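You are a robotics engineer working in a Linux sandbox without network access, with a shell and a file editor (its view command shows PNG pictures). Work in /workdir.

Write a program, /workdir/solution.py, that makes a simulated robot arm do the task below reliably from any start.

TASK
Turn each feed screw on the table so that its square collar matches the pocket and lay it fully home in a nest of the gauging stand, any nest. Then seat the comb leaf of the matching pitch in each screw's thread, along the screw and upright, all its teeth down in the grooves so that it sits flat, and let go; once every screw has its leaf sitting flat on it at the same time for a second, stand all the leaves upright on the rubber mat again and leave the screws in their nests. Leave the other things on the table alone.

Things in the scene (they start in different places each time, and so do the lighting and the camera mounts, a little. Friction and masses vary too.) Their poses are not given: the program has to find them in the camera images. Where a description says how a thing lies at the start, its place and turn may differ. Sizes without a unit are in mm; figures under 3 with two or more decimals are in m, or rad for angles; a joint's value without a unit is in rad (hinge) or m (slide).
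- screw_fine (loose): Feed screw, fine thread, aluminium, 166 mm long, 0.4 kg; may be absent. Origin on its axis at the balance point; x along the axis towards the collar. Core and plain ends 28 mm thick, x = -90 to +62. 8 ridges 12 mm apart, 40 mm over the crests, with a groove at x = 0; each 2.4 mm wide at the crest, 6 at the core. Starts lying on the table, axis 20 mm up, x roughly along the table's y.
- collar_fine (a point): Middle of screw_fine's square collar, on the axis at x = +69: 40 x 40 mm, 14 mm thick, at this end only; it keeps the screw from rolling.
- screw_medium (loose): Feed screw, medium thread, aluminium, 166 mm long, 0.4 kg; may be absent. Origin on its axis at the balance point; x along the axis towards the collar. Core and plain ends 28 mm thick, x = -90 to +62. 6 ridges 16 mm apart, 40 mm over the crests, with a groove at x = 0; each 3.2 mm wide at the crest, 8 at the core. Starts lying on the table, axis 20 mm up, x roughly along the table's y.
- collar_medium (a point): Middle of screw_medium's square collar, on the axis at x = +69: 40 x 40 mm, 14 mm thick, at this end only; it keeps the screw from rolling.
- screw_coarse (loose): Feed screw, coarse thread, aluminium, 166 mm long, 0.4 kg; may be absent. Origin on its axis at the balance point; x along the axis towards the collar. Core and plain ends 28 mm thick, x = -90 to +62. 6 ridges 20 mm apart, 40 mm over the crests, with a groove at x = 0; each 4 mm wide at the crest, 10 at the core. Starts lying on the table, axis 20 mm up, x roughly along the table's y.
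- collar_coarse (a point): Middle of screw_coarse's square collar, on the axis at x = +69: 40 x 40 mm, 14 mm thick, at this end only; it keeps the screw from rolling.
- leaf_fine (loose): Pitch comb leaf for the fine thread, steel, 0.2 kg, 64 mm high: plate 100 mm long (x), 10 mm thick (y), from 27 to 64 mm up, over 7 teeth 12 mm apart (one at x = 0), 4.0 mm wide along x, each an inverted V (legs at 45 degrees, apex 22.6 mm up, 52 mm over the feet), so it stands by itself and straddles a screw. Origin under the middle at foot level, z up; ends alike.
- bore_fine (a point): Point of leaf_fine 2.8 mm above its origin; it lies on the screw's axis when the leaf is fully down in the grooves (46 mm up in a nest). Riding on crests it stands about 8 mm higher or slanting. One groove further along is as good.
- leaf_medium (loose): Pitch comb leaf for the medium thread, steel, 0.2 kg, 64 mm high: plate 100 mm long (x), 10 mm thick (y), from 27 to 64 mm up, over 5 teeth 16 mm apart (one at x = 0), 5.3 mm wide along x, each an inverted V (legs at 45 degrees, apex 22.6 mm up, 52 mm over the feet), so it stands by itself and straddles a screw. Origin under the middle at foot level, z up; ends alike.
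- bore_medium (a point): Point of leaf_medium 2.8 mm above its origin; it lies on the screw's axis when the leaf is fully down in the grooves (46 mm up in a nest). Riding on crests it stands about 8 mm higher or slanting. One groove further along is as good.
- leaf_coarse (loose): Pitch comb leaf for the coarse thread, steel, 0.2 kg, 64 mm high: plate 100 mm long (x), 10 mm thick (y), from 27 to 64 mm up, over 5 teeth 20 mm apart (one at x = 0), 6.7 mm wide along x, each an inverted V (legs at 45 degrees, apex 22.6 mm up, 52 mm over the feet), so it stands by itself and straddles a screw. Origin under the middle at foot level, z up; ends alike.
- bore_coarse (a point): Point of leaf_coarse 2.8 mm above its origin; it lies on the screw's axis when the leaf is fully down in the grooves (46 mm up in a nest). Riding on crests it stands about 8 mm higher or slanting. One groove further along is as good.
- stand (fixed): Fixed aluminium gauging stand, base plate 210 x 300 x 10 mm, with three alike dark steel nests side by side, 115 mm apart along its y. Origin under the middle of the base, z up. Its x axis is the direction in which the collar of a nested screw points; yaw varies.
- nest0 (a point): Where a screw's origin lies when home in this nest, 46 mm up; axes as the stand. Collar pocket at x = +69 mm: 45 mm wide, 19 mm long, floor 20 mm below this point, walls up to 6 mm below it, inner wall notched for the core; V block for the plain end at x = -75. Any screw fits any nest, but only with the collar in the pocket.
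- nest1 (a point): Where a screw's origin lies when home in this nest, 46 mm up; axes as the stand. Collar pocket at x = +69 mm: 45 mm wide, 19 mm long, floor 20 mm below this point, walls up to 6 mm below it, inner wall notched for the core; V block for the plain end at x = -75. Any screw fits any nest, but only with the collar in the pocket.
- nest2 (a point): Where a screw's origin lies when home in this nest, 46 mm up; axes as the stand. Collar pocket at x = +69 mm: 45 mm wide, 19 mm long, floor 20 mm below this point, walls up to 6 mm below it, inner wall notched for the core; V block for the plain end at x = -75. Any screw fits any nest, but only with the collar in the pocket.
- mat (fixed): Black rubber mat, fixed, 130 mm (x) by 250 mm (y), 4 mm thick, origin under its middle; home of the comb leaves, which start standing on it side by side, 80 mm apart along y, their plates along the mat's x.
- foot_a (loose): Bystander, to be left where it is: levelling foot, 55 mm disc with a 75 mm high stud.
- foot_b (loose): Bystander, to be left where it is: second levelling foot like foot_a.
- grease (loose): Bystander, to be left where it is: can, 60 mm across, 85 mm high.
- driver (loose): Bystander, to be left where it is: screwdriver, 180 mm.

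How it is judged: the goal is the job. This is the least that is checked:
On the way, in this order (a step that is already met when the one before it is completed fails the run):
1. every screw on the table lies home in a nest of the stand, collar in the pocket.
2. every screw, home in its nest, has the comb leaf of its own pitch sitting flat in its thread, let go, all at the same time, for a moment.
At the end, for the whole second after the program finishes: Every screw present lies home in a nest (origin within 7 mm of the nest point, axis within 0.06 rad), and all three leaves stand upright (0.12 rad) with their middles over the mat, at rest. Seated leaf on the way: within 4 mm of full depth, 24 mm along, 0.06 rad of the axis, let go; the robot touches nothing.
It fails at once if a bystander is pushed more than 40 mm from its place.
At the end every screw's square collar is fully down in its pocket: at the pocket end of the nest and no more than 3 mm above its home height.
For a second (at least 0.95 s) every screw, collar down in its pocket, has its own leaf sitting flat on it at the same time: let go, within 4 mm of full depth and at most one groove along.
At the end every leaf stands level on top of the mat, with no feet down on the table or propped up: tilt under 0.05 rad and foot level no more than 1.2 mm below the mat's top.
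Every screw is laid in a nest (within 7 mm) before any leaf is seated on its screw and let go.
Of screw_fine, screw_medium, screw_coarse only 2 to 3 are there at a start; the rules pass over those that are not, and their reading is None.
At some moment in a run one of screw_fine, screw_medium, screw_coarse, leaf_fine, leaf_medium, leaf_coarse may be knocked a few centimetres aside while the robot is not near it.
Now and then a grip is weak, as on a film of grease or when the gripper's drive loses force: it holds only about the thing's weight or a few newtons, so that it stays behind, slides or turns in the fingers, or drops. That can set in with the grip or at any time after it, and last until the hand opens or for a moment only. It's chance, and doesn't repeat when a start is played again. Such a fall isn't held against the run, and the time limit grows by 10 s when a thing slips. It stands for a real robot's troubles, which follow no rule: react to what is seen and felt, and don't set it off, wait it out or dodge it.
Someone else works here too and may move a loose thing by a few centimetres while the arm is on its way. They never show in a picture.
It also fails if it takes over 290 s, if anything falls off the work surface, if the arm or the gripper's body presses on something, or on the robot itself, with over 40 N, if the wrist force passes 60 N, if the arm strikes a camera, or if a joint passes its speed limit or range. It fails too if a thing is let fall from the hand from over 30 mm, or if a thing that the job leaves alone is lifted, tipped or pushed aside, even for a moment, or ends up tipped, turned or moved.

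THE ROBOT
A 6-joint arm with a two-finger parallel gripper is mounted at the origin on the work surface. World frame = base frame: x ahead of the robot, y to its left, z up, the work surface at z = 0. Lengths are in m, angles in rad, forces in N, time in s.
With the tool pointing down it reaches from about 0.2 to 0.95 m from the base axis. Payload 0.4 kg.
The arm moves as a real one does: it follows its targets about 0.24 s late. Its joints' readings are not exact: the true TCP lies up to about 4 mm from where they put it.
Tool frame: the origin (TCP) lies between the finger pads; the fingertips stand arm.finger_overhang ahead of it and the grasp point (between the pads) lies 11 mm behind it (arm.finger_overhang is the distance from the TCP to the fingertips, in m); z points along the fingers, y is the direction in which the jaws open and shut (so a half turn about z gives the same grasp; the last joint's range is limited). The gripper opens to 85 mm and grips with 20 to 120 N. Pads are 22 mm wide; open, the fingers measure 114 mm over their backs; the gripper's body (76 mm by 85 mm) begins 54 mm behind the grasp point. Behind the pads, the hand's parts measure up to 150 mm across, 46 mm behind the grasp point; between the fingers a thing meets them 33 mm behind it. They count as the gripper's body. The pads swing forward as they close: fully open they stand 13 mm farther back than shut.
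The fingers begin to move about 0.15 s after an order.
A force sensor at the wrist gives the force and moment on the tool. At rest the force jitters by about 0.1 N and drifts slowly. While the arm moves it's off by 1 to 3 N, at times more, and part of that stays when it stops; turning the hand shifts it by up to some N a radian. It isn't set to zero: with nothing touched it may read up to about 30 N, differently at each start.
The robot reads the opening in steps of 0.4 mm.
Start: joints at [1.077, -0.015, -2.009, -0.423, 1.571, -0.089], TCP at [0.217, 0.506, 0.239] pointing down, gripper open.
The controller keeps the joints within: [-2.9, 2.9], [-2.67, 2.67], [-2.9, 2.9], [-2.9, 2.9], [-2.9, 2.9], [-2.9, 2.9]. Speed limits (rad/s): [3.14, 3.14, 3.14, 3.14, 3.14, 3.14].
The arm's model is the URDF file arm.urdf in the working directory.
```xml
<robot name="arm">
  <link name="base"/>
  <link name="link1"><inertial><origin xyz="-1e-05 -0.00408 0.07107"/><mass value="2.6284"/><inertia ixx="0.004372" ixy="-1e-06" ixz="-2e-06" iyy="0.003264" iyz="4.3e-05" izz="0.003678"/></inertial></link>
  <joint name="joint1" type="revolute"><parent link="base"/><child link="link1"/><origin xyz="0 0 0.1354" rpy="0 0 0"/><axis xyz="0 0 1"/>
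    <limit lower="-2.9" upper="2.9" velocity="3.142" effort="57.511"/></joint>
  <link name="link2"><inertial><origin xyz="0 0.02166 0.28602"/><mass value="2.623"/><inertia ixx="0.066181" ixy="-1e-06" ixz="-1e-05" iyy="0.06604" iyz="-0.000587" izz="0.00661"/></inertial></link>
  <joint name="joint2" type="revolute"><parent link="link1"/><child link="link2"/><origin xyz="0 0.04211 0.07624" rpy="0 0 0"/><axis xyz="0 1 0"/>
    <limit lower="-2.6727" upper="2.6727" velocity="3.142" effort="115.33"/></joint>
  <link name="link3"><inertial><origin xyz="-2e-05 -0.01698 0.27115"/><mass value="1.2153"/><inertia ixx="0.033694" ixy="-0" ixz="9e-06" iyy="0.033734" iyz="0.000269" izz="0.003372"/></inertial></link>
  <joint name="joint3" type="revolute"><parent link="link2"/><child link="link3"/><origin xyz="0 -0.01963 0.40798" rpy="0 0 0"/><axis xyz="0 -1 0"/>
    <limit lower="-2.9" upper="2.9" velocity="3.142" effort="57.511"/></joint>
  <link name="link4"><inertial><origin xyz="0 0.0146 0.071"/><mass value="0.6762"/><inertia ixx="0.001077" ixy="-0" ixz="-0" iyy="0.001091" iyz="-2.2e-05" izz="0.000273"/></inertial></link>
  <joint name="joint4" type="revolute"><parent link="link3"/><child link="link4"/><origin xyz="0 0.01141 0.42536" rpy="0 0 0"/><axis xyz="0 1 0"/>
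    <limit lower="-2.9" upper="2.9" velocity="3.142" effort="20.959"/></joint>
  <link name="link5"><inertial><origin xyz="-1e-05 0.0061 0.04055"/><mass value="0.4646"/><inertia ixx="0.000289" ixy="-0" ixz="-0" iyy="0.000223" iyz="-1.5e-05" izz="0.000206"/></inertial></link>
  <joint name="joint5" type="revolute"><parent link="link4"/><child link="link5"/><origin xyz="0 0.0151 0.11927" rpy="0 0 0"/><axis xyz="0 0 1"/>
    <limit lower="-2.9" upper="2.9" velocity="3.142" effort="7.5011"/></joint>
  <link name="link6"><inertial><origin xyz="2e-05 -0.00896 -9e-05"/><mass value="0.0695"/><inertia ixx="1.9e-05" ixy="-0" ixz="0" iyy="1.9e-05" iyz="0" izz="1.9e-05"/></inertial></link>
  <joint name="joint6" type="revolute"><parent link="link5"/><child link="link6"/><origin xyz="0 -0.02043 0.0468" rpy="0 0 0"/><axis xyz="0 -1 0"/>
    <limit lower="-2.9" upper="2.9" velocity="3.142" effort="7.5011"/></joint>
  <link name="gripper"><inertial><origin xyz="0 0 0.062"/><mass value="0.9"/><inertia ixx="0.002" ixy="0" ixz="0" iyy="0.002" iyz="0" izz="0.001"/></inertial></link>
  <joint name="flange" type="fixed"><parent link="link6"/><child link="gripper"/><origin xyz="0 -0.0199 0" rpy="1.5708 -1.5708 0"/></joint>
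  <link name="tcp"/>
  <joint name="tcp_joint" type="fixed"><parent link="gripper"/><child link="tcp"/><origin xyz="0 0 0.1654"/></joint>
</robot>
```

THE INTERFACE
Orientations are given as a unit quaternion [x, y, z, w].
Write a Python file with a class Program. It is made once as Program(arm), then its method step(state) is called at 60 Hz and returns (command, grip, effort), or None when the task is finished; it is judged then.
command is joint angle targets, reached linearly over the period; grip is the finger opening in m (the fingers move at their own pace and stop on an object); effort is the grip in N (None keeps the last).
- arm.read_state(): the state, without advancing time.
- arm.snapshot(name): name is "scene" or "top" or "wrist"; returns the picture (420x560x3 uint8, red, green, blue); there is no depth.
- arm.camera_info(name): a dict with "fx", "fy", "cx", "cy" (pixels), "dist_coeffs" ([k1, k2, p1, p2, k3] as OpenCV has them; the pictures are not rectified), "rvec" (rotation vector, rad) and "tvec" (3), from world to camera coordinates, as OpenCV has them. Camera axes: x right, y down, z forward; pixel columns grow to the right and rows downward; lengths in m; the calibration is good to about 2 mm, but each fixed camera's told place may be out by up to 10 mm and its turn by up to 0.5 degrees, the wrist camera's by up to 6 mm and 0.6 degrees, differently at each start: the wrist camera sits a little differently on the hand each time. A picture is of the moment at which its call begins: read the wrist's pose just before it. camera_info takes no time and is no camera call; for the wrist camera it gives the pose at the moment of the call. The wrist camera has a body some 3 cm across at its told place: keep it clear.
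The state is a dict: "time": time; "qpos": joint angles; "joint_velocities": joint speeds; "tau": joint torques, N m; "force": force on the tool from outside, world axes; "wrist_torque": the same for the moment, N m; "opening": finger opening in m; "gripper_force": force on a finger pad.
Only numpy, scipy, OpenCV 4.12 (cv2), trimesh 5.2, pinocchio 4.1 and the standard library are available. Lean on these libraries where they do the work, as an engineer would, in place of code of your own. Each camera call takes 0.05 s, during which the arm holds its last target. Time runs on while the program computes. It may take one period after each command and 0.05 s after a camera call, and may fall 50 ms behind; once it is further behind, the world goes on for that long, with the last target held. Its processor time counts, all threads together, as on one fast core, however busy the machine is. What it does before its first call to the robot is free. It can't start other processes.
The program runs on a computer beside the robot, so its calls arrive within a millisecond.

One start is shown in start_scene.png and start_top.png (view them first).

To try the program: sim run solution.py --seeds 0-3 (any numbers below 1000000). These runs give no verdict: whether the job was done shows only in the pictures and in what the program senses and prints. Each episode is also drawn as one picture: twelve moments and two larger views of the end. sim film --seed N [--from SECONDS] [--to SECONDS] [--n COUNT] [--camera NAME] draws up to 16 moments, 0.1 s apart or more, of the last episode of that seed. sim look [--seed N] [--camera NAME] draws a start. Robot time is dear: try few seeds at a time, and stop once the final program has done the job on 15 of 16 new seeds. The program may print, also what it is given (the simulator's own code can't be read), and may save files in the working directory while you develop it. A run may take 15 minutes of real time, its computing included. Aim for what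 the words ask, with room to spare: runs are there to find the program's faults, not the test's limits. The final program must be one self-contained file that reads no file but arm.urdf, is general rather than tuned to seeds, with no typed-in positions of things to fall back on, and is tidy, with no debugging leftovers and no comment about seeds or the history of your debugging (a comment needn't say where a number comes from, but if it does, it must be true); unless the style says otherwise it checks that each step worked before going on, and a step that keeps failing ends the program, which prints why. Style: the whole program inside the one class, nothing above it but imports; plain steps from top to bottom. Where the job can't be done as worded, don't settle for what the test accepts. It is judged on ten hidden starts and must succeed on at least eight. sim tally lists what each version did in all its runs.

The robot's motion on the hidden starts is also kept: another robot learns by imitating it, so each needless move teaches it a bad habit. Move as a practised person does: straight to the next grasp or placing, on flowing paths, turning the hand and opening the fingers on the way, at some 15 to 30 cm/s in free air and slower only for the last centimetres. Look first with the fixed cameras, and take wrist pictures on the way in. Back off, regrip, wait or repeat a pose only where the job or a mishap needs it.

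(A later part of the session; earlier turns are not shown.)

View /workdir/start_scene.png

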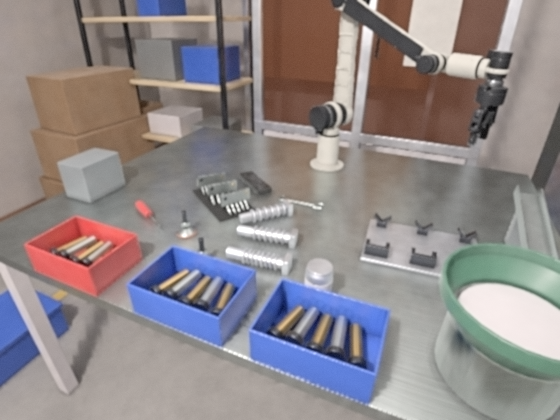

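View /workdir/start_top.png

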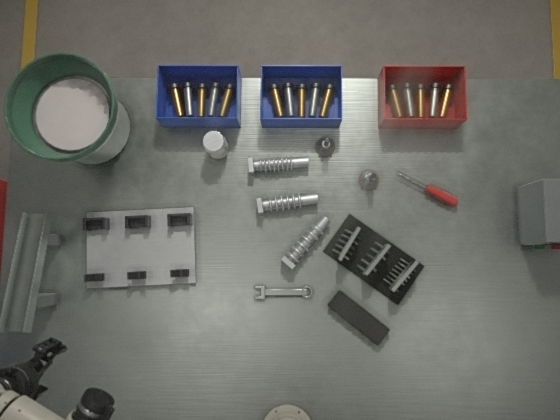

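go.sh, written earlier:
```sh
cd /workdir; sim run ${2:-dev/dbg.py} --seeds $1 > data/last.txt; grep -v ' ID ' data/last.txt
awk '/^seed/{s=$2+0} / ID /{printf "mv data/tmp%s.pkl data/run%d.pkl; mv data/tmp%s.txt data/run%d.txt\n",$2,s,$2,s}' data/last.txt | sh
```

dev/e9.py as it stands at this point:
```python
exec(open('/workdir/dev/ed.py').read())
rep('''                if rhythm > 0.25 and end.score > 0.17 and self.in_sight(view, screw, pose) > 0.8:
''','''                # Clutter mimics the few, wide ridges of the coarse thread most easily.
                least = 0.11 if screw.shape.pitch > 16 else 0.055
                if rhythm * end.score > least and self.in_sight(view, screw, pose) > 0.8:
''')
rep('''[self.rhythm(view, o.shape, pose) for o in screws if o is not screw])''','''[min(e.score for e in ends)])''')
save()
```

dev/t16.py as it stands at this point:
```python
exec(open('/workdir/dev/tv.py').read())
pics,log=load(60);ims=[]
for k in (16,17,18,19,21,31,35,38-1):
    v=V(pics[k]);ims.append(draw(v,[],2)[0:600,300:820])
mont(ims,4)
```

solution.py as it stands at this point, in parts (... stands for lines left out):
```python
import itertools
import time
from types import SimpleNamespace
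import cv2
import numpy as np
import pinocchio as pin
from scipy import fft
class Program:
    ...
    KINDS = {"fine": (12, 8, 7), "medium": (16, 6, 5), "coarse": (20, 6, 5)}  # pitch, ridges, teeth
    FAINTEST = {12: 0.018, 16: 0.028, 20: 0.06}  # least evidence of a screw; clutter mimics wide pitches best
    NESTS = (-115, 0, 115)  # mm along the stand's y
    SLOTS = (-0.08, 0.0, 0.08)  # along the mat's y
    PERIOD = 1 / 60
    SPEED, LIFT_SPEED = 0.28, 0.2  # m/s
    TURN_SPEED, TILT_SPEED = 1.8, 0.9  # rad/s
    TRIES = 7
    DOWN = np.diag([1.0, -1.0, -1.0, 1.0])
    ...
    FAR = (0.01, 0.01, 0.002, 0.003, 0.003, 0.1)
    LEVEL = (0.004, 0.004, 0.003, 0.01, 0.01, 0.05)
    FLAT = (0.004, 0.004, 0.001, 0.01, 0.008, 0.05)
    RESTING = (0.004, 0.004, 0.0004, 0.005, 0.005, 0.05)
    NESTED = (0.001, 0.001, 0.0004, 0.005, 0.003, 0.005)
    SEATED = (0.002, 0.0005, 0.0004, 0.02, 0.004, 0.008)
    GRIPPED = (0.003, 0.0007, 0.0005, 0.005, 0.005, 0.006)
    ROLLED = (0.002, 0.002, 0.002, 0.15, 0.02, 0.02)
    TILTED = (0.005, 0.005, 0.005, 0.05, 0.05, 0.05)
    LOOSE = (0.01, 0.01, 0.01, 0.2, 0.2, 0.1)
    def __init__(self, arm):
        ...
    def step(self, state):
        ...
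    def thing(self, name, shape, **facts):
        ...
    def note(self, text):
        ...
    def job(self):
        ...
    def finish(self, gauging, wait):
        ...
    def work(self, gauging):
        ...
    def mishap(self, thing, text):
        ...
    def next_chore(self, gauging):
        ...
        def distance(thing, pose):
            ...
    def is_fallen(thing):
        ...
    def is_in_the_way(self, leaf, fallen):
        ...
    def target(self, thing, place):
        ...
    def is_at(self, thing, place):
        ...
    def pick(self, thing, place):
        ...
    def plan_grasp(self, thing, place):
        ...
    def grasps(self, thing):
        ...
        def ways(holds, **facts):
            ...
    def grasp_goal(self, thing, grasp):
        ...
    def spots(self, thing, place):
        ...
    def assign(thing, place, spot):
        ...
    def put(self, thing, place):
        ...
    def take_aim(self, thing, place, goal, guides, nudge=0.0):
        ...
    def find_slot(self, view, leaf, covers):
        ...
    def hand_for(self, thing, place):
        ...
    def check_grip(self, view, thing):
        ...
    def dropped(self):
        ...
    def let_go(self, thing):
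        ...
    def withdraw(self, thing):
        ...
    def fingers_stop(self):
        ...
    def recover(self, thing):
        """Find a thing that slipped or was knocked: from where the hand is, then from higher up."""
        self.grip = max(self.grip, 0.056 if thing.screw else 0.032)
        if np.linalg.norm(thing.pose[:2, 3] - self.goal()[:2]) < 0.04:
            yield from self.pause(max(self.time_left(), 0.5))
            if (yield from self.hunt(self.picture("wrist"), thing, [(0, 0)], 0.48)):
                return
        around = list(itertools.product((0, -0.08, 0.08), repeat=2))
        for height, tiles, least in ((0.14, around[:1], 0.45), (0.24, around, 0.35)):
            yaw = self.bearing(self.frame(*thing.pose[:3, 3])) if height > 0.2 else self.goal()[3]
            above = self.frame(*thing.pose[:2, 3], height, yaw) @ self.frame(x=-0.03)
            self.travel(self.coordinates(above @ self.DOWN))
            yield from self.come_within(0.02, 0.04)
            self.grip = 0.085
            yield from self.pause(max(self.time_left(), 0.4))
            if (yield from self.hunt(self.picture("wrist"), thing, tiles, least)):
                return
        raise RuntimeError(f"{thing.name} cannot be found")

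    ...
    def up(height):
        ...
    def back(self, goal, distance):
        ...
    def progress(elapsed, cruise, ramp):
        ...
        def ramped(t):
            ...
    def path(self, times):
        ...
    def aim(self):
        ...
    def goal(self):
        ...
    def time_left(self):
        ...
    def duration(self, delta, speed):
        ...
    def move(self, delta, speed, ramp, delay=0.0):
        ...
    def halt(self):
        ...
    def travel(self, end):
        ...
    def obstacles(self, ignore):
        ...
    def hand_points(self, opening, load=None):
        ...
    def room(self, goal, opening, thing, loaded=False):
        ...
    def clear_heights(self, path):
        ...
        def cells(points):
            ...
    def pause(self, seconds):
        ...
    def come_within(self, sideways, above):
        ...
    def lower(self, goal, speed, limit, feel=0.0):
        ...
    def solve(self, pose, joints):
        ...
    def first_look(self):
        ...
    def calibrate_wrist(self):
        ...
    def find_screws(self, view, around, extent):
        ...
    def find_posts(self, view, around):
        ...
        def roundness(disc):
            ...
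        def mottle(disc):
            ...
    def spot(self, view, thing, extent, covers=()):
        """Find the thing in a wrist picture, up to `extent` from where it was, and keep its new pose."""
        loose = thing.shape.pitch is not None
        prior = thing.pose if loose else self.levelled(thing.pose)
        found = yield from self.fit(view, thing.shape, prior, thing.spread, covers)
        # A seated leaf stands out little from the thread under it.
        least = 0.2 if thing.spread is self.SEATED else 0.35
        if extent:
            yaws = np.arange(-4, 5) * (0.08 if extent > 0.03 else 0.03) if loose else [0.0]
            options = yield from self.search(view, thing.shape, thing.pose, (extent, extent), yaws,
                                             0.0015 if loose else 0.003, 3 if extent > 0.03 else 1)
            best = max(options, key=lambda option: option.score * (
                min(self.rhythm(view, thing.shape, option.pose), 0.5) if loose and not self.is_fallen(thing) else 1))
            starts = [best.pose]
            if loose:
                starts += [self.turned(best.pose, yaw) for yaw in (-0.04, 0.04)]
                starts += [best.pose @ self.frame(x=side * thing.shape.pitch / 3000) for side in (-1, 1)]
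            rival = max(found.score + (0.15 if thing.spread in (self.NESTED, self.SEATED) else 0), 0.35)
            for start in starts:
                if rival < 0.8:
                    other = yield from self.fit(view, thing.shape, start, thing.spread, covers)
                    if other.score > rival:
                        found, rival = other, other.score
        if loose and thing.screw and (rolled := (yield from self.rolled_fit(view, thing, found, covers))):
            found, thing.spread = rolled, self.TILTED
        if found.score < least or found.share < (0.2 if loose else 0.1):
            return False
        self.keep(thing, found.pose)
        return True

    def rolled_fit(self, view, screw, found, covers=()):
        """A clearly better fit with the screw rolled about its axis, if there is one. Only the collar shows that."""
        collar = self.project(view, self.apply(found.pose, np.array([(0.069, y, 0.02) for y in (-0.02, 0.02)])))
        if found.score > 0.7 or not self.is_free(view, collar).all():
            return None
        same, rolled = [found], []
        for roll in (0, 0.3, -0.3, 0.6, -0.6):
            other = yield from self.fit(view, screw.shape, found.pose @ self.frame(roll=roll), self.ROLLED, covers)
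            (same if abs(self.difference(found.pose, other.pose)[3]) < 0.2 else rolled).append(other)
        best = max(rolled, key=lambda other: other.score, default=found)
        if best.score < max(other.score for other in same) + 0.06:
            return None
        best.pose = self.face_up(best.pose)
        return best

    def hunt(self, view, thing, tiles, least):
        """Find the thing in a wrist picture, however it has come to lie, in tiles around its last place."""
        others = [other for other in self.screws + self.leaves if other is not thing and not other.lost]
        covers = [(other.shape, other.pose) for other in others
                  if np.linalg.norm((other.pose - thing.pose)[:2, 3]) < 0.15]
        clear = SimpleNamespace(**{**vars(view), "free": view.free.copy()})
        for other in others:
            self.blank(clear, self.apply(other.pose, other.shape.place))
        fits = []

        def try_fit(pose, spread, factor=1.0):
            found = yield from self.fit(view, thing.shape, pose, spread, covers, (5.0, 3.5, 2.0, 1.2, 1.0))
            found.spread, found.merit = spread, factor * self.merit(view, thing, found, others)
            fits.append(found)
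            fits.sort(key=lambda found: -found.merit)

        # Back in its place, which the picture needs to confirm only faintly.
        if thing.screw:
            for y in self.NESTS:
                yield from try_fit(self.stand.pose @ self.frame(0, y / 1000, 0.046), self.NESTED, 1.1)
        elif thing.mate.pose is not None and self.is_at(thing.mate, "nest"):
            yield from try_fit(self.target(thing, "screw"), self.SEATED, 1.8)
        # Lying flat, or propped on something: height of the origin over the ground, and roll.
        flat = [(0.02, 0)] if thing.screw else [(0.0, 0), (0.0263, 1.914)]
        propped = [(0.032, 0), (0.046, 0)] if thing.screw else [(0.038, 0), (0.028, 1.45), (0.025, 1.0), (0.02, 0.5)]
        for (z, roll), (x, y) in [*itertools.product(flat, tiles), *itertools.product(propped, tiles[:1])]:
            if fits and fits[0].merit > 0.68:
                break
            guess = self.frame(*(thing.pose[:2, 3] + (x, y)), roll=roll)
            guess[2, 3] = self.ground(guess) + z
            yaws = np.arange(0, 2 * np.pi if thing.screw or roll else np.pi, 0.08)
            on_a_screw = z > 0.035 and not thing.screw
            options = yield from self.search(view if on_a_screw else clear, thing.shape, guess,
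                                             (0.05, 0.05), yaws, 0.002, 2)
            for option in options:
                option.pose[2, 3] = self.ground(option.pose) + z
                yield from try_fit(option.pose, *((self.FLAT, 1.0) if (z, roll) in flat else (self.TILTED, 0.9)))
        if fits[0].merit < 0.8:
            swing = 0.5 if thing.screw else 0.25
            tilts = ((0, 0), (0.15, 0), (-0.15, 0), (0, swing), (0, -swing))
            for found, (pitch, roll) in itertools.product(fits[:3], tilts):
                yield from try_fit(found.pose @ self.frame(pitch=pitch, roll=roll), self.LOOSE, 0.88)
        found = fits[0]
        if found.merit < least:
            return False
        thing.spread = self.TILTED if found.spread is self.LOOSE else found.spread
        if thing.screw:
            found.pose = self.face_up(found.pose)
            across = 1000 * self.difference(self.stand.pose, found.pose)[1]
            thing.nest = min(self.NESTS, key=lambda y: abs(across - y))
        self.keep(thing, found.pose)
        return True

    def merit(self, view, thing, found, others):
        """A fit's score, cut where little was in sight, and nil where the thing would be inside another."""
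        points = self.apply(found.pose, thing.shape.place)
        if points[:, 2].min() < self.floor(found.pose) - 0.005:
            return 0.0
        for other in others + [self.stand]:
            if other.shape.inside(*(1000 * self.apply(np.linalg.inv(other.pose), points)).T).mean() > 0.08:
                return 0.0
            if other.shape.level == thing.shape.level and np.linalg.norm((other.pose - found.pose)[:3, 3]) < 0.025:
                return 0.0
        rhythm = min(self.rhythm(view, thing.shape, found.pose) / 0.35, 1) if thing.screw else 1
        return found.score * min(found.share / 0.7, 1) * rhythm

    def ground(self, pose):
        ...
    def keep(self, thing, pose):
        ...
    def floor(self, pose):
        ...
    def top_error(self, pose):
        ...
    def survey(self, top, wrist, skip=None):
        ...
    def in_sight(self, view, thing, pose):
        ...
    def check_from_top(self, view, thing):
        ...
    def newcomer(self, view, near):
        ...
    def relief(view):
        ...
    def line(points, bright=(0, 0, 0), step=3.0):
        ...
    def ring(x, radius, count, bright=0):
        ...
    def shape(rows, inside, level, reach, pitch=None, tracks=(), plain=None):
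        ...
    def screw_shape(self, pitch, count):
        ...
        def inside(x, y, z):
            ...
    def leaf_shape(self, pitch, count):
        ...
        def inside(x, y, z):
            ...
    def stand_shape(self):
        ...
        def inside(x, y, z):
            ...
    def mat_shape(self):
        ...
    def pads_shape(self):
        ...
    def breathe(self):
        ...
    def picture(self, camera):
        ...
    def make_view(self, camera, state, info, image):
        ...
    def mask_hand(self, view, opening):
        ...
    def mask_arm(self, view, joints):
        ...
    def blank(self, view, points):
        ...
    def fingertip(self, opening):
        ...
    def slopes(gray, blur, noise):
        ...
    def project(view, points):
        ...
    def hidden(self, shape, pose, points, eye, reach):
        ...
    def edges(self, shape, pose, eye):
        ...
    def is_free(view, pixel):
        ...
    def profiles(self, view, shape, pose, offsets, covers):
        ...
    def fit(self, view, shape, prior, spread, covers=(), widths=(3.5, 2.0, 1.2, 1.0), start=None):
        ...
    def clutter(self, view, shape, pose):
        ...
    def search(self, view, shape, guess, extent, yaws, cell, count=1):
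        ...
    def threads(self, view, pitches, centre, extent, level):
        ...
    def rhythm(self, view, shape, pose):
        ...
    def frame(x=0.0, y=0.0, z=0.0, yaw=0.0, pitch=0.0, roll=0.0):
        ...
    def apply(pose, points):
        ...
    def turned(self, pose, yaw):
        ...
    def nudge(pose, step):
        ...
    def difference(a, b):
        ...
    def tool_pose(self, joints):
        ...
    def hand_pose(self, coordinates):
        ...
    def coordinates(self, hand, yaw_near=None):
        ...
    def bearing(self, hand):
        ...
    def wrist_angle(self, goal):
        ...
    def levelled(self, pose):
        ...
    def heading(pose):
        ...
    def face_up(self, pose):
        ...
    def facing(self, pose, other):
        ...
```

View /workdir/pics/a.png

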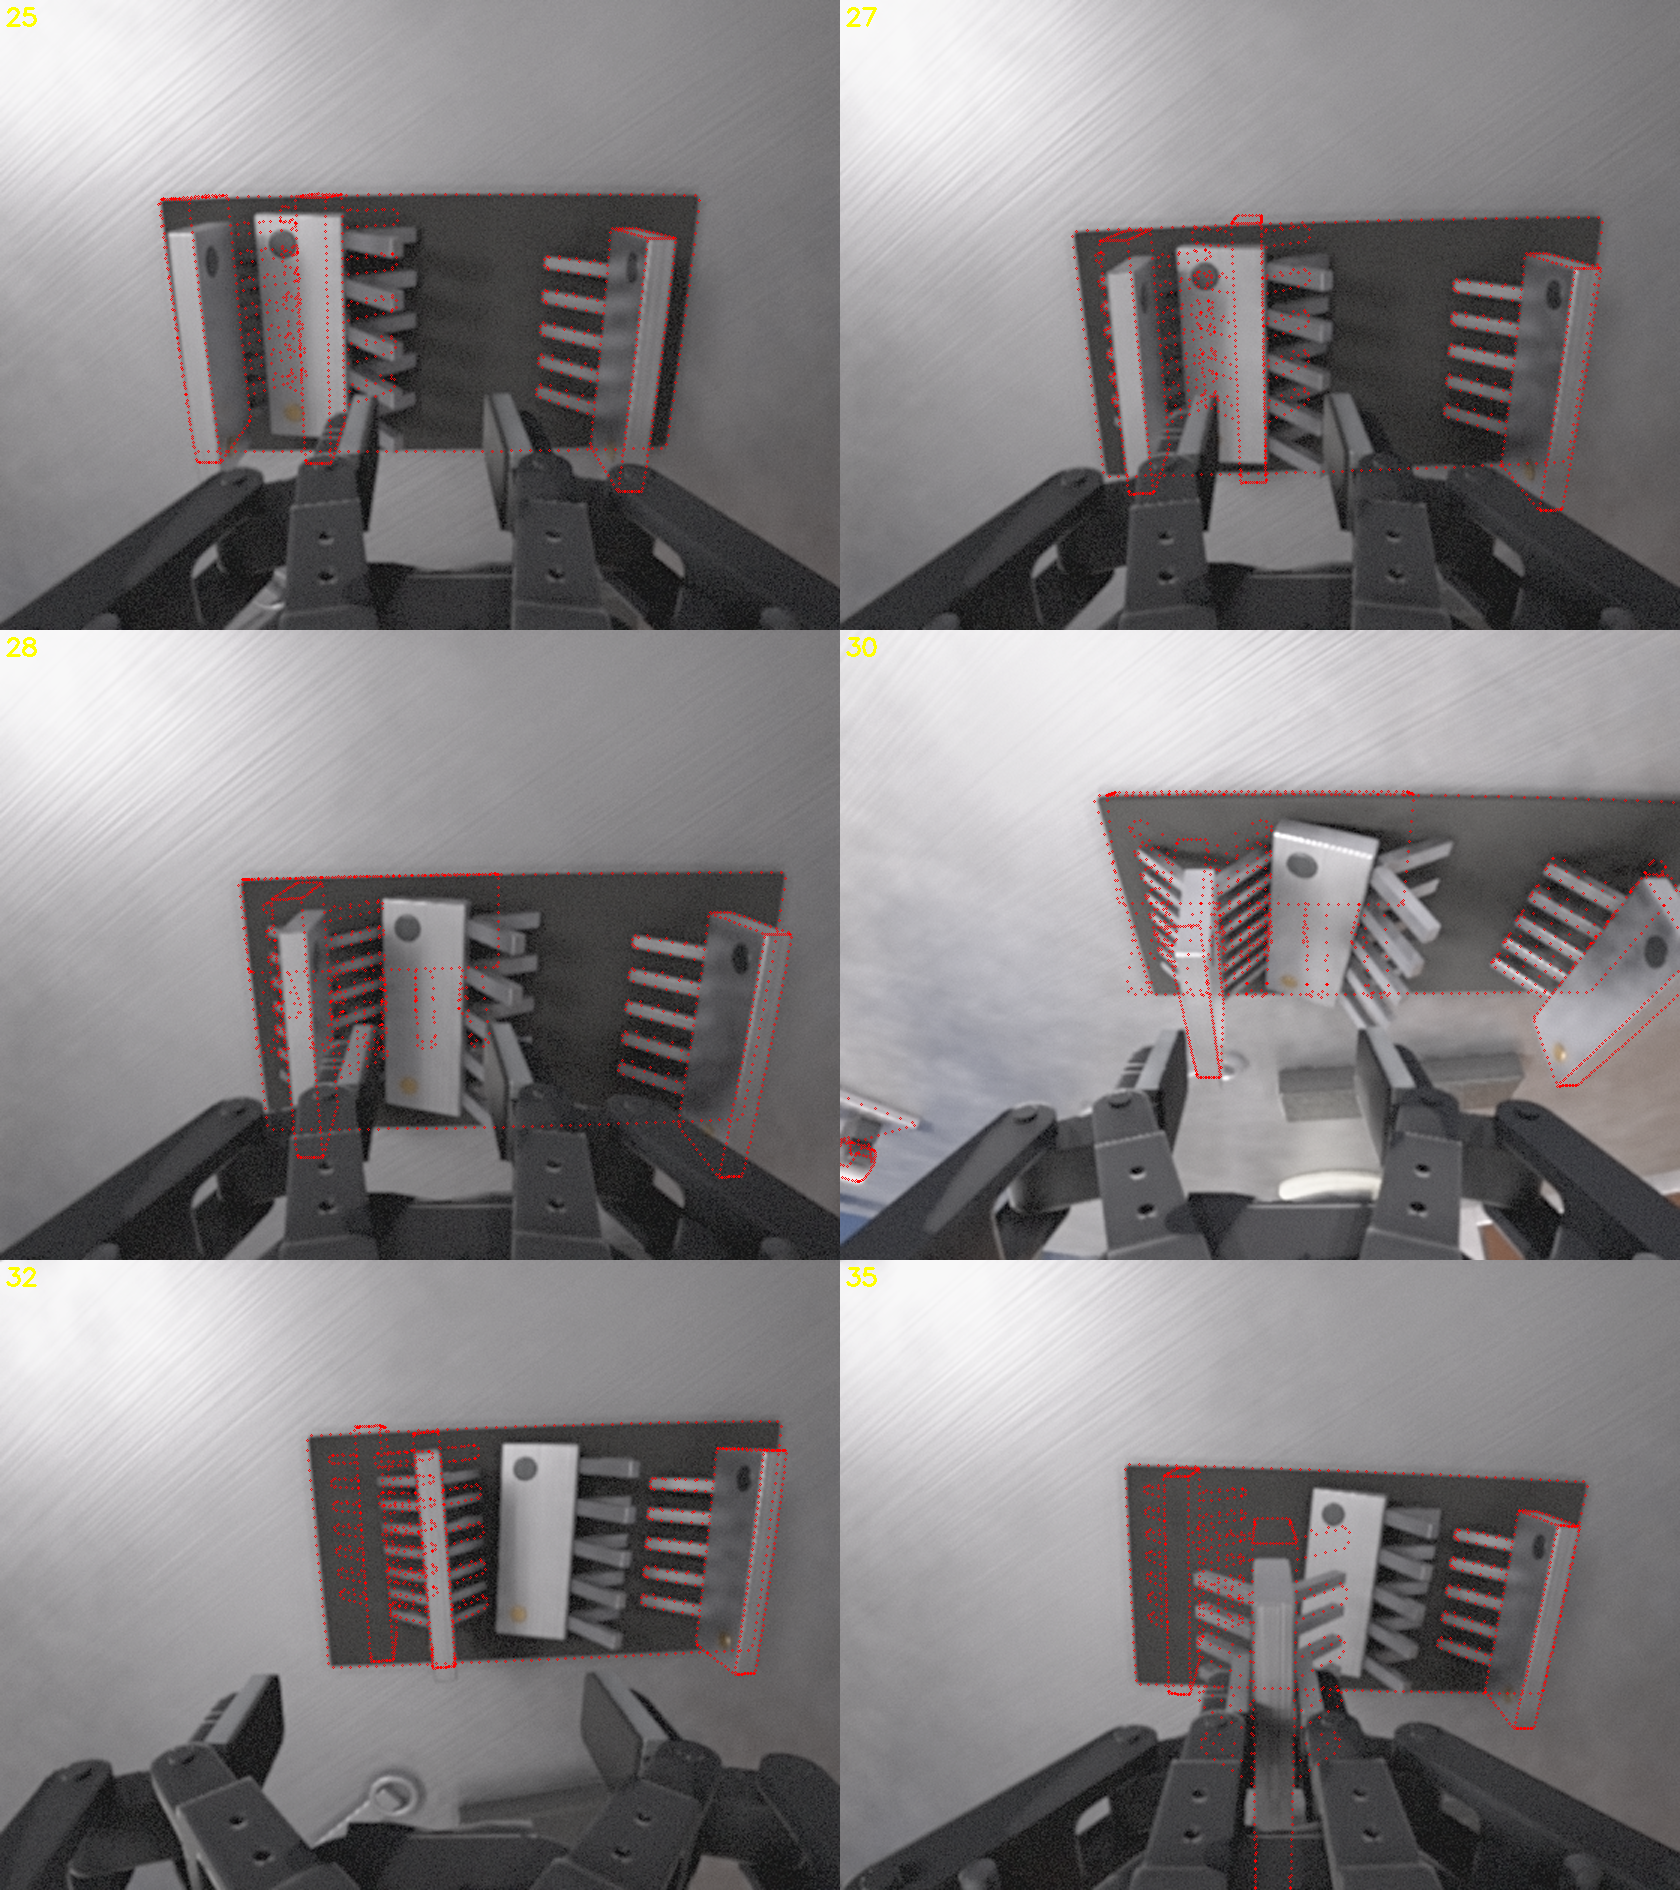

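```bash
cd /workdir && cp data/run204.pkl data/run1204.pkl; cp data/run207.pkl data/run1207.pkl; cat > dev/e15.py <<'E'
exec(open('/workdir/dev/ed.py').read())
rep('''        prior = thing.pose if loose else self.levelled(thing.pose)
''','''        prior = thing.pose if loose else self.levelled(thing.pose)
        if loose and self.mat.near:
            view = self.without_mat(view)
''')
rep('''        least = 0.2 if thing.spread is self.SEATED else 0.35
''','''        least = {self.SEATED: 0.2, self.RESTING: 0.52}.get(thing.spread, 0.35)
''')
rep("# A seated leaf stands out little from the thread under it.","# A leaf stands out little from the thread under it, and well from the mat.")
rep('''    def rolled_fit(self''','''    def without_mat(self, view):
        """The view with the mat's outline wiped out, which would pass for a leaf's long edges."""
        corners = np.array([(-0.065, -0.125, 0.004), (0.065, -0.125, 0.004), (0.065, 0.125, 0.004),
                            (-0.065, 0.125, 0.004)])
        outline = self.apply(self.mat.pose, np.linspace(corners, np.roll(corners, -1, 0), 12, axis=1))
        slope = view.slope.copy()
        if self.apply(np.linalg.inv(view.eye), outline)[..., 2].min() > 0.03:
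            cv2.polylines(slope, self.project(view, outline).round().astype(np.int32), False, (0, 0), 7)
        return SimpleNamespace(**{**vars(view), "slope": slope})

    def rolled_fit(self''')
rep('''        others = [other for other in self.screws + self.leaves if other is not thing and not other.lost]
''','''        if self.in_sight(view, self.mat, self.mat.pose) > 0.6:
            yield from self.spot(view, self.mat, 0.0 if self.mat.near else 0.03)
            # Whatever upset the thing may have moved its neighbours too.
            for leaf in self.leaves:
                if leaf is not thing and not leaf.lost and self.in_sight(view, leaf, leaf.pose) > 0.6:
                    leaf.lost = not (yield from self.spot(view, leaf, 0.05))
            view = self.without_mat(view)
        others = [other for other in self.screws + self.leaves if other is not thing and not other.lost]
''')
rep('''        rhythm = min(self.rhythm(view, thing.shape, found.pose) / 0.35, 1) if thing.screw else 1
''','''        upright = thing.screw or found.pose[2, 2] > 0.9
        rhythm = min(self.rhythm(view, thing.shape, found.pose) / 0.35, 1) if upright else 1
''')
save()
E
python3 dev/e15.py; cat > dev/t23.py <<'E'
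exec(open('/workdir/dev/tv.py').read())
ims=[]
C=[(1204,25,24,'leaf_coarse'),(1204,28,24,'leaf_coarse'),(1204,30,24,'leaf_coarse'),(1204,32,24,'leaf_coarse'),(1207,16,15,'leaf_medium'),(1207,17,15,'leaf_medium'),(102,14,14,'leaf_fine'),(102,17,17,'leaf_fine'),(102,18,18,'leaf_fine'),(102,21,21,'leaf_fine'),(102,22,22,'leaf_fine'),(5,54,54,'leaf_coarse'),(5,57,57,'leaf_coarse'),(5,58,58,'leaf_coarse'),(3,42,42,'leaf_coarse'),(102,33,33,'leaf_fine')]
S=list(P.screws)
for seed,k,k0,nm in C:
    pics,log=load(seed);v=V(pics[k])
    P.screws=[s for s in S if pics[k0]['poses'].get(s.name) is not None]
    for t in T.values():
        t.pose=pics[k0]['poses'].get(t.name);t.from_top=t.pose;t.near=True;t.lost=False;t.spread=P.LEVEL
        if t.name[:4]=='leaf': t.spread=P.RESTING if t.pose[2,3]<.02 else P.SEATED
        if t.name[:4]=='scre' and t.pose is not None: t.nest=min(P.NESTS,key=lambda y:abs(P.difference(P.stand.pose,t.pose)[1]-y/1000))
    T[nm].lost=True;L=[];P.debug=lambda *a:L.append(a)
    run(P.hunt(v,T[nm],[(0,0)],0))
    h=[a for a in L if a[0]=='hunted'][0];print(seed,k,h[1].round(),np.array(h[2:5]),[l.name for l in P.leaves if l.lost],[(a[1][5:],round(float(a[4]),2)) for a in L if a[0]=='spot'])
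    im=draw(v,[(l.shape,l.pose) for l in P.leaves if not l.lost],1.5);c=(1.5*P.project(v,T[nm].pose[:3,3])).astype(int).clip((240,180),(600,450))
    im=im[c[1]-180:c[1]+180,c[0]-240:c[0]+240].copy();cv2.putText(im,'%d %d %.2f'%(seed,k,h[4]),(5,20),0,.7,(0,255,255),2);ims.append(im)
mont(ims,4)
E
python3 dev/t23.py
```

View /workdir/pics/a.png

```text
1204 25 [ 444. -253.   28. 2536.  -11. 1660.] [0.85 0.84 0.75] ['leaf_fine'] [('', 1.14), ('fine', 0.4), ('medium', 0.83)]
1204 28 [ 436. -259.   23. 2534.  -49. 1921.] [0.87 0.8  0.87] ['leaf_fine'] [('', 1.09), ('fine', 0.48), ('medium', 0.65)]
1204 30 [ 436. -260.   29. 2538.  -10. 1914.] [0.65 0.94 0.65] [] [('', 0.85), ('fine', 0.7), ('medium', 0.64)]
1204 32 [ 417. -287.   26. 2497.  -12. 1910.] [0.96 1.   0.96] [] [('', 0.93), ('fine', 0.85), ('medium', 0.7)]
1207 16 [ 576. -391.   29. -614.    2. 1561.] [0.84 0.75 0.74] ['leaf_fine'] [('', 1.15), ('fine', 0.33), ('coarse', 0.83)]
1207 17 [ 576. -391.   28. -611.    2. 1541.] [0.8  0.76 0.72] ['leaf_fine'] [('', 1.16), ('fine', 0.34), ('coarse', 0.84)]
102 14 [ 600. -330.   36. 2721.   -9. 2083.] [0.69 1.   0.61] [] [('', 1.0), ('medium', 0.76)]
102 17 [ 614. -301.   35. 2641.  -84. 1198.] [0.44 1.   0.39] [] []
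102 18 [ 598. -329.   32. 2726.    6. 1917.] [0.48 1.   0.48] [] []
102 21 [ 615. -346.   26. 1091.  -82. 1785.] [0.38 1.   0.34] [] []
102 22 [  603.  -322.    30. -3303.    19.  1923.] [0.53 1.   0.53] [] []
5 54 [ 443.  249.   33.   -8.   -6. 1917.] [0.6 1.  0.6] [] []
5 57 [422. 224.  22. 125. 123. 782.] [0.47 0.87 0.41] [] []
5 58 [ 444.  250.   36.   -1.  -16. 1921.] [0.65 1.   0.65] [] []
3 42 [ 525.  545.   25. 3444.    1. 1911.] [0.57 1.   0.57] [] []
102 33 [474.   3.  -1.  43.  -9.  12.] [0.64 1.   0.64] [] []
```

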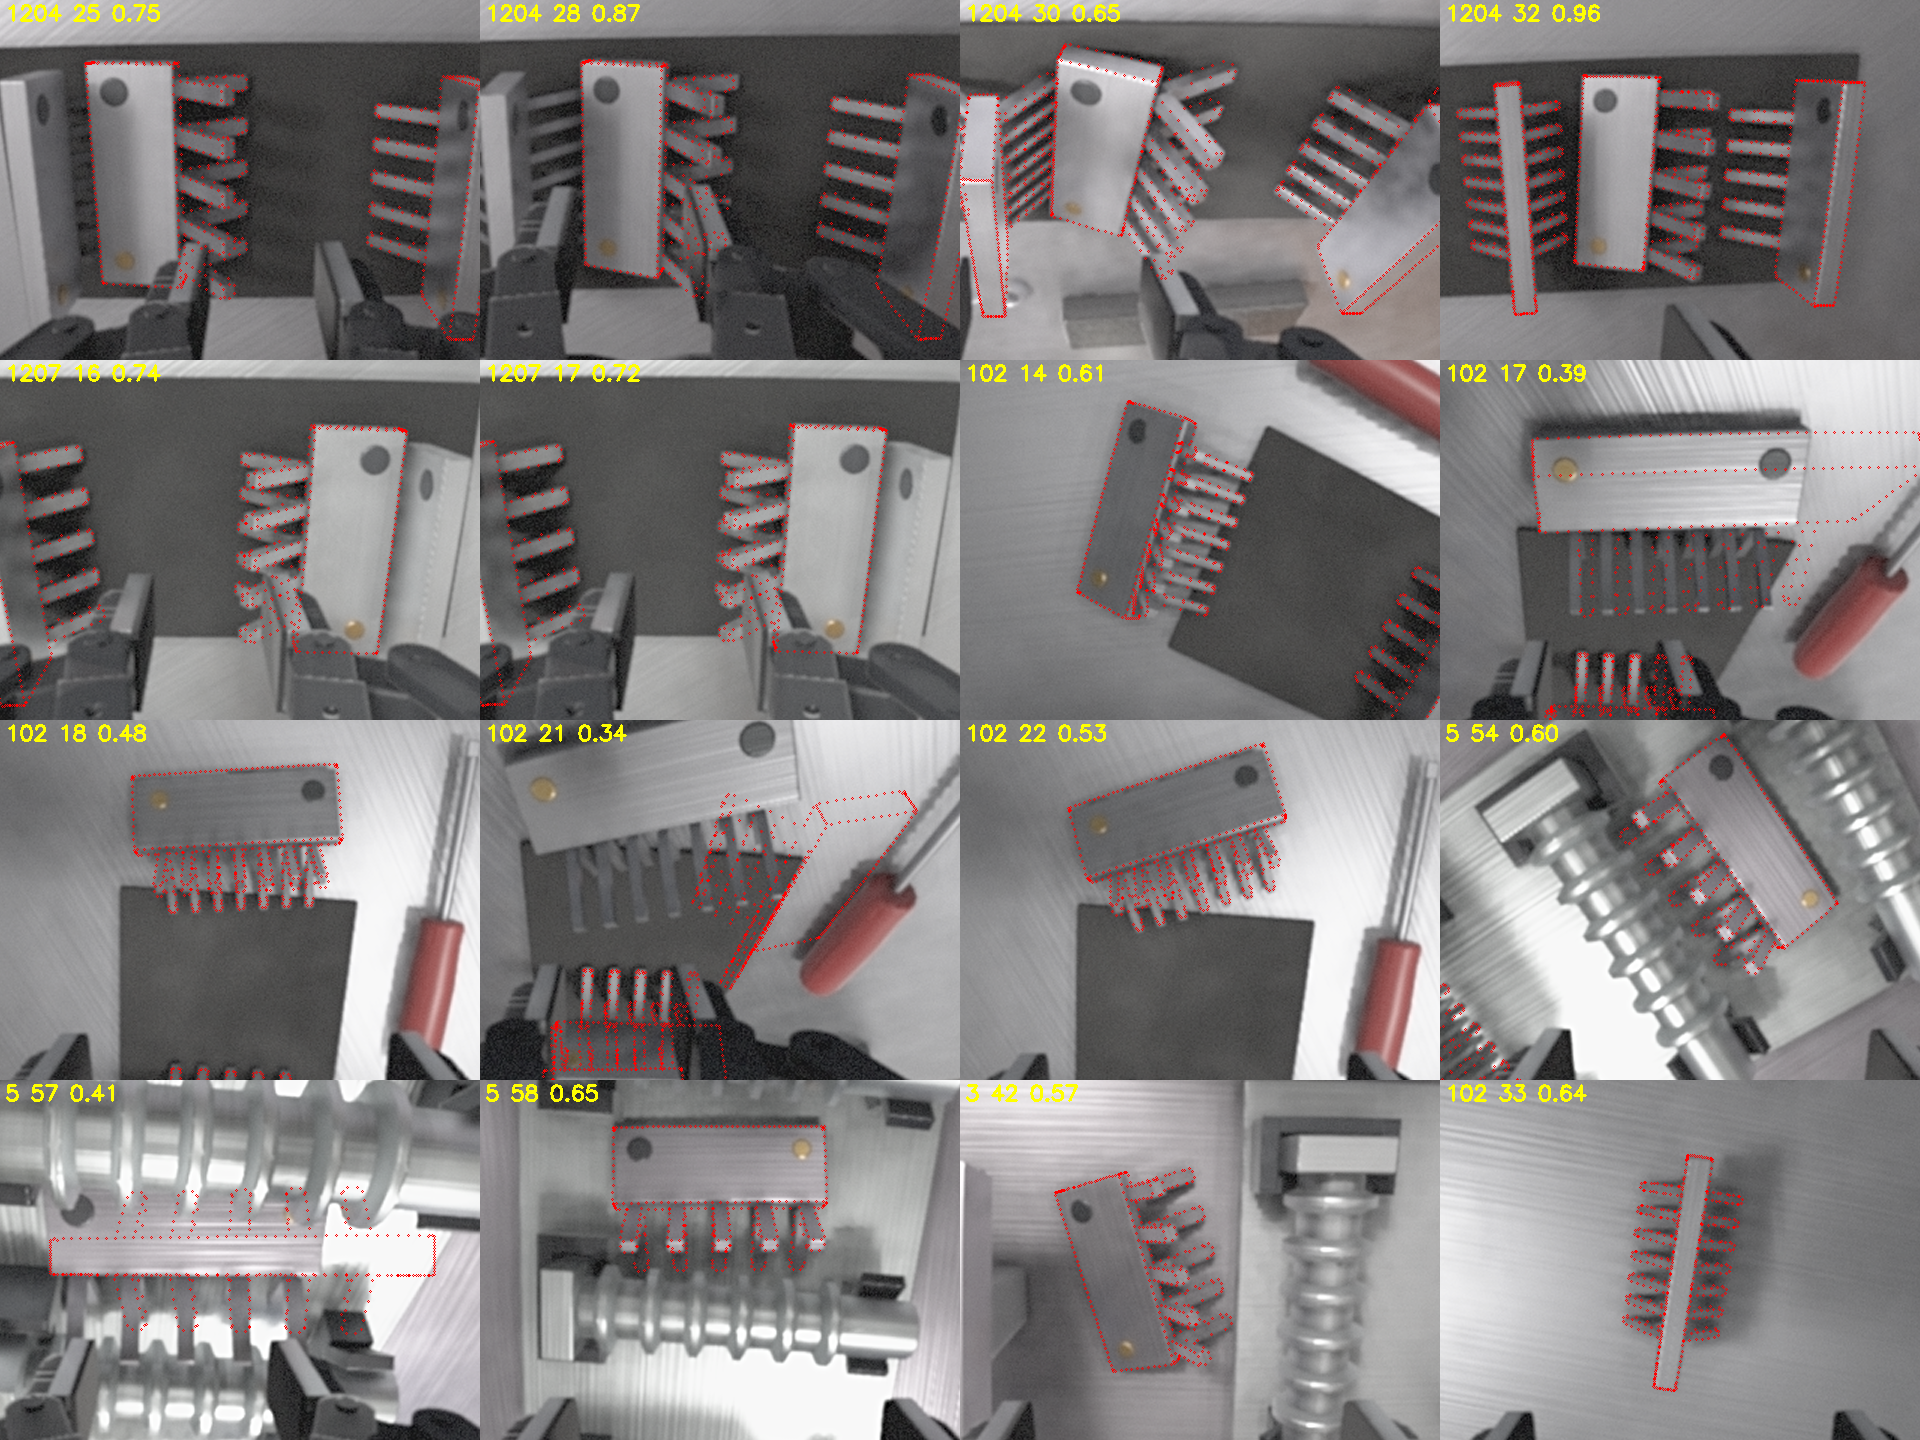

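```bash
cd /workdir && cat > dev/e16.py <<'E'
exec(open('/workdir/dev/ed.py').read())
rep('''        if self.in_sight(view, self.mat, self.mat.pose) > 0.6:
            yield from self.spot(view, self.mat, 0.0 if self.mat.near else 0.03)
            # Whatever upset the thing may have moved its neighbours too.
            for leaf in self.leaves:
                if leaf is not thing and not leaf.lost and self.in_sight(view, leaf, leaf.pose) > 0.6:
                    leaf.lost = not (yield from self.spot(view, leaf, 0.05))
            view = self.without_mat(view)
        others = [other for other in self.screws + self.leaves if other is not thing and not other.lost]
''','''        if not self.mat.near and self.in_sight(view, self.mat, self.mat.pose) > 0.6:
            yield from self.spot(view, self.mat, 0.03)
        view = self.without_mat(view)
        # Whatever upset the thing may have moved the leaves beside it too.
        doubtful = []
        for leaf in self.leaves:
            if leaf is not thing and leaf.spread is self.RESTING and self.in_sight(view, leaf, leaf.pose) > 0.6:
                if not (yield from self.spot(view, leaf, 0.05)):
                    doubtful.append(leaf)
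        others = [other for other in self.screws + self.leaves
                  if not other.lost and all(other is not unsure for unsure in (thing, *doubtful))]
''')
rep('''        self.keep(thing, found.pose)
        return True

    def merit''','''        self.keep(thing, found.pose)
        for leaf in doubtful:
            leaf.lost = not (yield from self.spot(view, leaf, 0.05, [(thing.shape, thing.pose)]))
        return True

    def merit''')
rep('''        if loose and self.mat.near:
''','''        if loose:
''')
rep('''        if self.apply(np.linalg.inv(view.eye), outline)''','''        if self.mat.near and self.apply(np.linalg.inv(view.eye), outline)''')
rep('''        if np.linalg.norm(thing.pose[:2, 3] - self.goal()[:2]) < 0.04:''','''        if np.linalg.norm(thing.pose[:2, 3] - self.goal()[:2]) < 0.04 and np.hypot(*self.goal()[4:]) < 0.3:''')
save()
E
python3 dev/e16.py; python3 dev/t23.py | head -7;  sh dev/go.sh 204,206 dev/topple.py; for s in 204 206; do echo; sed -n '/toppled/,$p' data/run$s.txt | grep -v ' hunt \| top ' | cut -c1-170; done
```

```text
1204 25 [ 444. -253.   28. 2536.  -11. 1661.] [0.85 0.84 0.75] [] [('fine', 0.4), ('medium', 0.83), ('fine', 0.77)]
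1204 28 [ 436. -259.   25. 2508.   -7. 1905.] [0.81 0.78 0.81] ['leaf_fine'] [('fine', 0.48), ('medium', 0.83), ('fine', 0.47)]
1204 30 [ 436. -260.   29. 2538.  -11. 1914.] [0.64 0.94 0.64] [] [('fine', 0.7), ('medium', 0.64)]
1204 32 [ 417. -287.   27. 2498.  -11. 1911.] [0.97 1.   0.97] [] [('fine', 0.85), ('medium', 0.75)]
1207 16 [ 576. -391.   29. -614.    2. 1566.] [0.84 0.75 0.74] [] [('fine', 0.33), ('coarse', 0.83), ('fine', 0.57)]
1207 17 [ 576. -391.   29. -614.    3. 1577.] [0.83 0.75 0.73] [] [('fine', 0.33), ('coarse', 0.84), ('fine', 0.56)]
102 14 [ 600. -330.   36. 2722.  -10. 2082.] [0.7  1.   0.62] [] [('medium', 0.77)]
seed 204: ran (52.36 s, 1.62 s of it while the program computed)
  peaks (forces smoothed over 0.04 s; joint_speed as a share of its limit): {'wrist_N': 10.91, 'joint_speed': 0.7}; upsets: ['screw_fine knocked at 24.6 s']
  printed:
    0.9 s: found screw_fine, screw_coarse, screw_medium
    30.7 s: toppled
    30.9 s: leaf_fine has left its place
    31.0 s: leaf_coarse has left its place
    41.7 s: leaf_coarse has shifted in the fingers
    43.4 s: leaf_coarse has been set straight
    50.9 s: done
seed 206: ran (56.74 s, 1.16 s of it while the program computed)
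  peaks (forces smoothed over 0.04 s; joint_speed as a share of its limit): {'wrist_N': 13.68, 'joint_speed': 0.74}; upsets: ['screw_medium was moved 22 mm at 2.9 s']
  printed:
    0.8 s: found screw_medium, screw_coarse
    5.7 s: screw_medium slipped out of the fingers
    17.8 s: screw_coarse slipped out of the fingers
    30.8 s: toppled
    31.0 s: leaf_medium has left its place
    31.1 s: leaf_coarse has left its place
    38.2 s: leaf_coarse is hemmed in: the hand met something
    45.9 s: leaf_coarse has shifted in the fingers
    47.8 s: leaf_coarse has been set straight
    55.3 s: done
seed 204 drawn, picture: /workdir/pics/film_153_204.png
seed 206 drawn, picture: /workdir/pics/film_153_206.png
2 run

30.68 #20 ** toppled
30.88 #22 spot leaf_fine 0.05 [-2.4  0.9 -0.1 -2.7 -0.8 20.8] 0.41 0.41 0.85 z 2.65
30.88 #22 ** leaf_fine has left its place
30.91 #22 spot leaf_medium 0.05 [-0.6  1.9 -0.   2.2 -3.9 11.3] 0.82 0.82 0.81 z 3.05
30.96 #22 spot leaf_coarse 0.05 [-1.5 -1.1 -0.  -0.1  1.4 14.5] 0.07 0.07 0.98 z 2.84
30.96 #22 ** leaf_coarse has left its place
32.17 #23 spot leaf_medium 0.05 [-0.1 -0.5 -0.1  3.7 -0.9 -2.8] 0.83 0.83 1.00 z 2.93
32.23 #23 spot leaf_coarse 0.05 [ 1.4 -1.9  0.1 -0.5 -0.1  3.5] 0.14 0.14 1.00 z 2.95
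32.99 #23 hunted [ 486.3 -187.9    2.4 2540.    -2.    -6.9] 0.66 1.00 0.66 (0.004, 0.004, 0.001, 0.01, 0.008, 0.05)
33.06 #23 spot leaf_coarse 0.05 [ 1.4 -1.9  0.1 -0.5 -0.1  3.5] 0.14 0.14 1.00 z 2.95
34.26 #24 spot leaf_medium 0.05 [ 0.3  0.6 -0.   1.   0.5 -0.7] 0.86 0.86 0.94 z 2.92
34.58 #24 hunted [ 444.8 -252.    28.9 2545.6   -8.4 1722.8] 0.93 1.00 0.81 (0.01, 0.01, 0.01, 0.2, 0.2, 0.1)
34.58 #24 plan leaf_coarse table 6.14 [  452.7  -240.6    43.5 -2162.5  -472.8    -9.4] 17.72
36.92 #25 spot leaf_coarse 0.06 [ -0.6  -0.4  -0.6 -19.3   2.5 -10.1] 0.89 0.89 0.91 z 28.58
37.27 #26 spot leaf_coarse 0.02 [  0.2   0.1  -1.6 -65.8  -5.1  -6.1] 0.95 0.95 0.72 z 28.94
41.38 #27 grip leaf_coarse [-0.1 -0.6 -2.  -2.4  0.   2.9] 0.40 0.46
41.70 #27 slid? [  0.3  -2.2  -3.4  12.6 -24.1   8.9] 0.57 0.63
41.70 #27 ** leaf_coarse has shifted in the fingers
42.90 #27 down leaf_coarse [-0.5 -0.2  0.4 -2.9  5.   0.7]
43.35 #28 ** leaf_coarse has been set straight
43.35 #28 plan leaf_coarse mat 1.77 [ 643.2 -120.1   41.2 -785.4    0.     0. ] 54.69
44.93 #29 spot leaf_coarse 0.06 [ 2.3  6.3 -1.4 -1.5  6.4  6.5] 0.61 0.38 1.00 z -2.26
45.35 #30 spot leaf_coarse 0.02 [-0.1  0.5  0.3  8.2  1.9 -7.8] 0.50 0.50 0.97 z -1.98
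47.97 #31 grip leaf_coarse [-0.4 -0.1 -0.1  0.5  6.7  1.9] 0.85 0.49
48.22 #31 spot leaf_fine 0.05 [ 0.3 -0.5 -0.7 -7.2  1.8  4.6] 0.48 0.48 0.68 z 1.73
48.25 #31 spot mat 0.00 [-0.1  0.5 -1.  -2.9 -0.9  2.2] 0.96 0.96 0.68 z -2.08
49.68 #31 down leaf_coarse [-0.5 -0.  -0.4  0.2  1.5 -1.6]
50.33 #33 spot leaf_coarse 0.01 [-0.9 -0.2 -0.1  0.1  3.3 -1.3] 0.80 0.80 0.78 z 1.77
50.83 #35 spot leaf_fine 0.01 [ 0.   0.5  1.2 14.6 -3.8  0. ] 0.73 0.73 0.83 z 2.93
50.85 #35 spot leaf_medium 0.05 [ 0.   0.3  0.   0.3 -4.4  1.1] 0.86 0.86 0.77 z 2.94
50.90 #35 spot leaf_coarse 0.05 [-0.  -0.1  0.  -0.2  0.5 -0.2] 0.77 0.77 0.96 z 1.81
50.90 #35 ** done

30.80 #20 ** toppled
30.97 #22 spot leaf_fine 0.05 [ 2.3 -0.4  0.4  5.8 -5.1  7.4] 0.89 0.89 0.78 z -2.30
31.02 #22 spot leaf_medium 0.05 [ -6.4   8.9  -0.1  11.4   0.4 -28.3] 0.37 0.26 0.83 z -2.59
31.02 #22 ** leaf_medium has left its place
31.08 #22 spot leaf_coarse 0.05 [ -1.   -3.7  -0.   -0.2  -0.1 -55.9] -0.02 -0.02 0.96 z -2.59
31.08 #22 ** leaf_coarse has left its place
32.37 #23 spot leaf_fine 0.05 [-0.7 -0.4  0.3 -0.6 -2.6  0.4] 0.58 0.56 1.00 z -2.00
32.43 #23 spot leaf_coarse 0.05 [ 2.4  1.3  0.   0.3  0.9 29.7] 0.13 0.13 0.97 z -2.57
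32.62 #23 hunted [  367.   -431.7    -2.  -3586.9    -3.4    10.6] 0.72 1.00 0.72 (0.004, 0.004, 0.001, 0.01, 0.008, 0.05)
32.73 #23 spot leaf_coarse 0.05 [ 2.4  1.3  0.   0.3  0.9 29.7] 0.13 0.13 0.97 z -2.57
33.97 #24 spot leaf_fine 0.05 [-0.2  1.1  0.5  1.3 -1.  -0.8] 0.88 0.88 1.00 z -1.48
34.47 #24 hunted [ 393.7 -367.9   26.3 -453.4   32.3 1341.8] 0.84 1.00 0.74 (0.01, 0.01, 0.01, 0.2, 0.2, 0.1)
34.47 #24 plan leaf_coarse table 5.86 [  391.   -374.9    45.  -2027.1    91.8   -32.4] 36.61
36.07 #25 spot leaf_coarse 0.06 [ -0.1   5.4   1.  120.7  -8.2   8.5] 0.93 0.93 1.00 z 31.82
36.40 #26 spot leaf_coarse 0.02 [  -0.    -4.9   -0.9 -123.     2.4   22.7] 0.85 0.85 1.00 z 26.87
38.17 #26 ** leaf_coarse is hemmed in: the hand met something
39.08 #27 hunted [ 394.2 -364.4   33.7 -448.3  -10.8 1911.1] 0.76 0.79 0.76 (0.004, 0.004, 0.001, 0.01, 0.008, 0.05)
39.08 #27 plan leaf_coarse table 5.91 [  386.9  -379.2    45.3 -2013.    511.1    12.3] 15.63
40.43 #28 spot leaf_coarse 0.06 [  2.   -1.6  -8.4  10.7 -21.8 111.3] 0.74 0.44 0.95 z 35.03
40.97 #29 spot leaf_coarse 0.02 [ -1.    0.9   4.2   1.8  -6.4 -78. ] 0.60 0.60 0.94 z 34.32
45.50 #30 grip leaf_coarse [ 0.   0.4 -0.3 -0.8  3.8 -0.3] 0.43 0.82
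45.88 #30 slid? [  -0.4   -4.3    5.6 -391.7   15.9  -10.7] 0.90 0.95
45.88 #30 ** leaf_coarse has shifted in the fingers
47.30 #30 down leaf_coarse [ 0.2  1.6  1.9  0.2 -5.3  0.7]
47.75 #31 ** leaf_coarse has been set straight
47.75 #31 plan leaf_coarse mat 2.24 [ 564.4  -75.6   37.4 -785.4    0.     0. ] 77.13
49.15 #32 spot leaf_coarse 0.06 [-0.2 15.6  1.7 12.4 -1.7 15.2] 0.56 -0.14 0.95 z -2.88
49.70 #33 spot leaf_coarse 0.02 [  0.4   0.9   0.5  -3.3  -5.7 -17. ] 0.69 0.67 0.94 z -2.32
52.60 #34 grip leaf_coarse [ 0.  -0.  -0.1 -0.8 -6.7  1.5] 0.78 0.47
52.88 #34 spot leaf_fine 0.05 [ 0.3  3.2  0.1 -1.8  1.9 15.5] 0.21 0.21 0.72 z -1.39
52.93 #34 spot mat 0.00 [-0.2  3.3  2.   1.  11.7 -1. ] 1.08 1.08 0.65 z -4.58
54.15 #34 down leaf_coarse [-0.1  0.1  2.  -5.3  4.6 -0. ]
54.70 #36 spot leaf_coarse 0.01 [ 0.2  0.4  0.4 -0.7  0.1  2. ] 0.82 0.82 0.76 z -0.13
55.27 #38 spot leaf_fine 0.05 [ 0.9 -0.4  0.3  3.  -0.9  3.8] 0.71 0.71 0.76 z -1.19
55.32 #38 spot leaf_medium 0.01 [ 0.8  0.9  1.  -9.8 -1.1 -9.8] 0.62 0.62 0.76 z -0.99
55.33 #38 spot leaf_coarse 0.05 [-0.6  0.1  0.2 -0.1  0.6 -1. ] 0.82 0.82 0.96 z 0.06
55.33 #38 ** done
```

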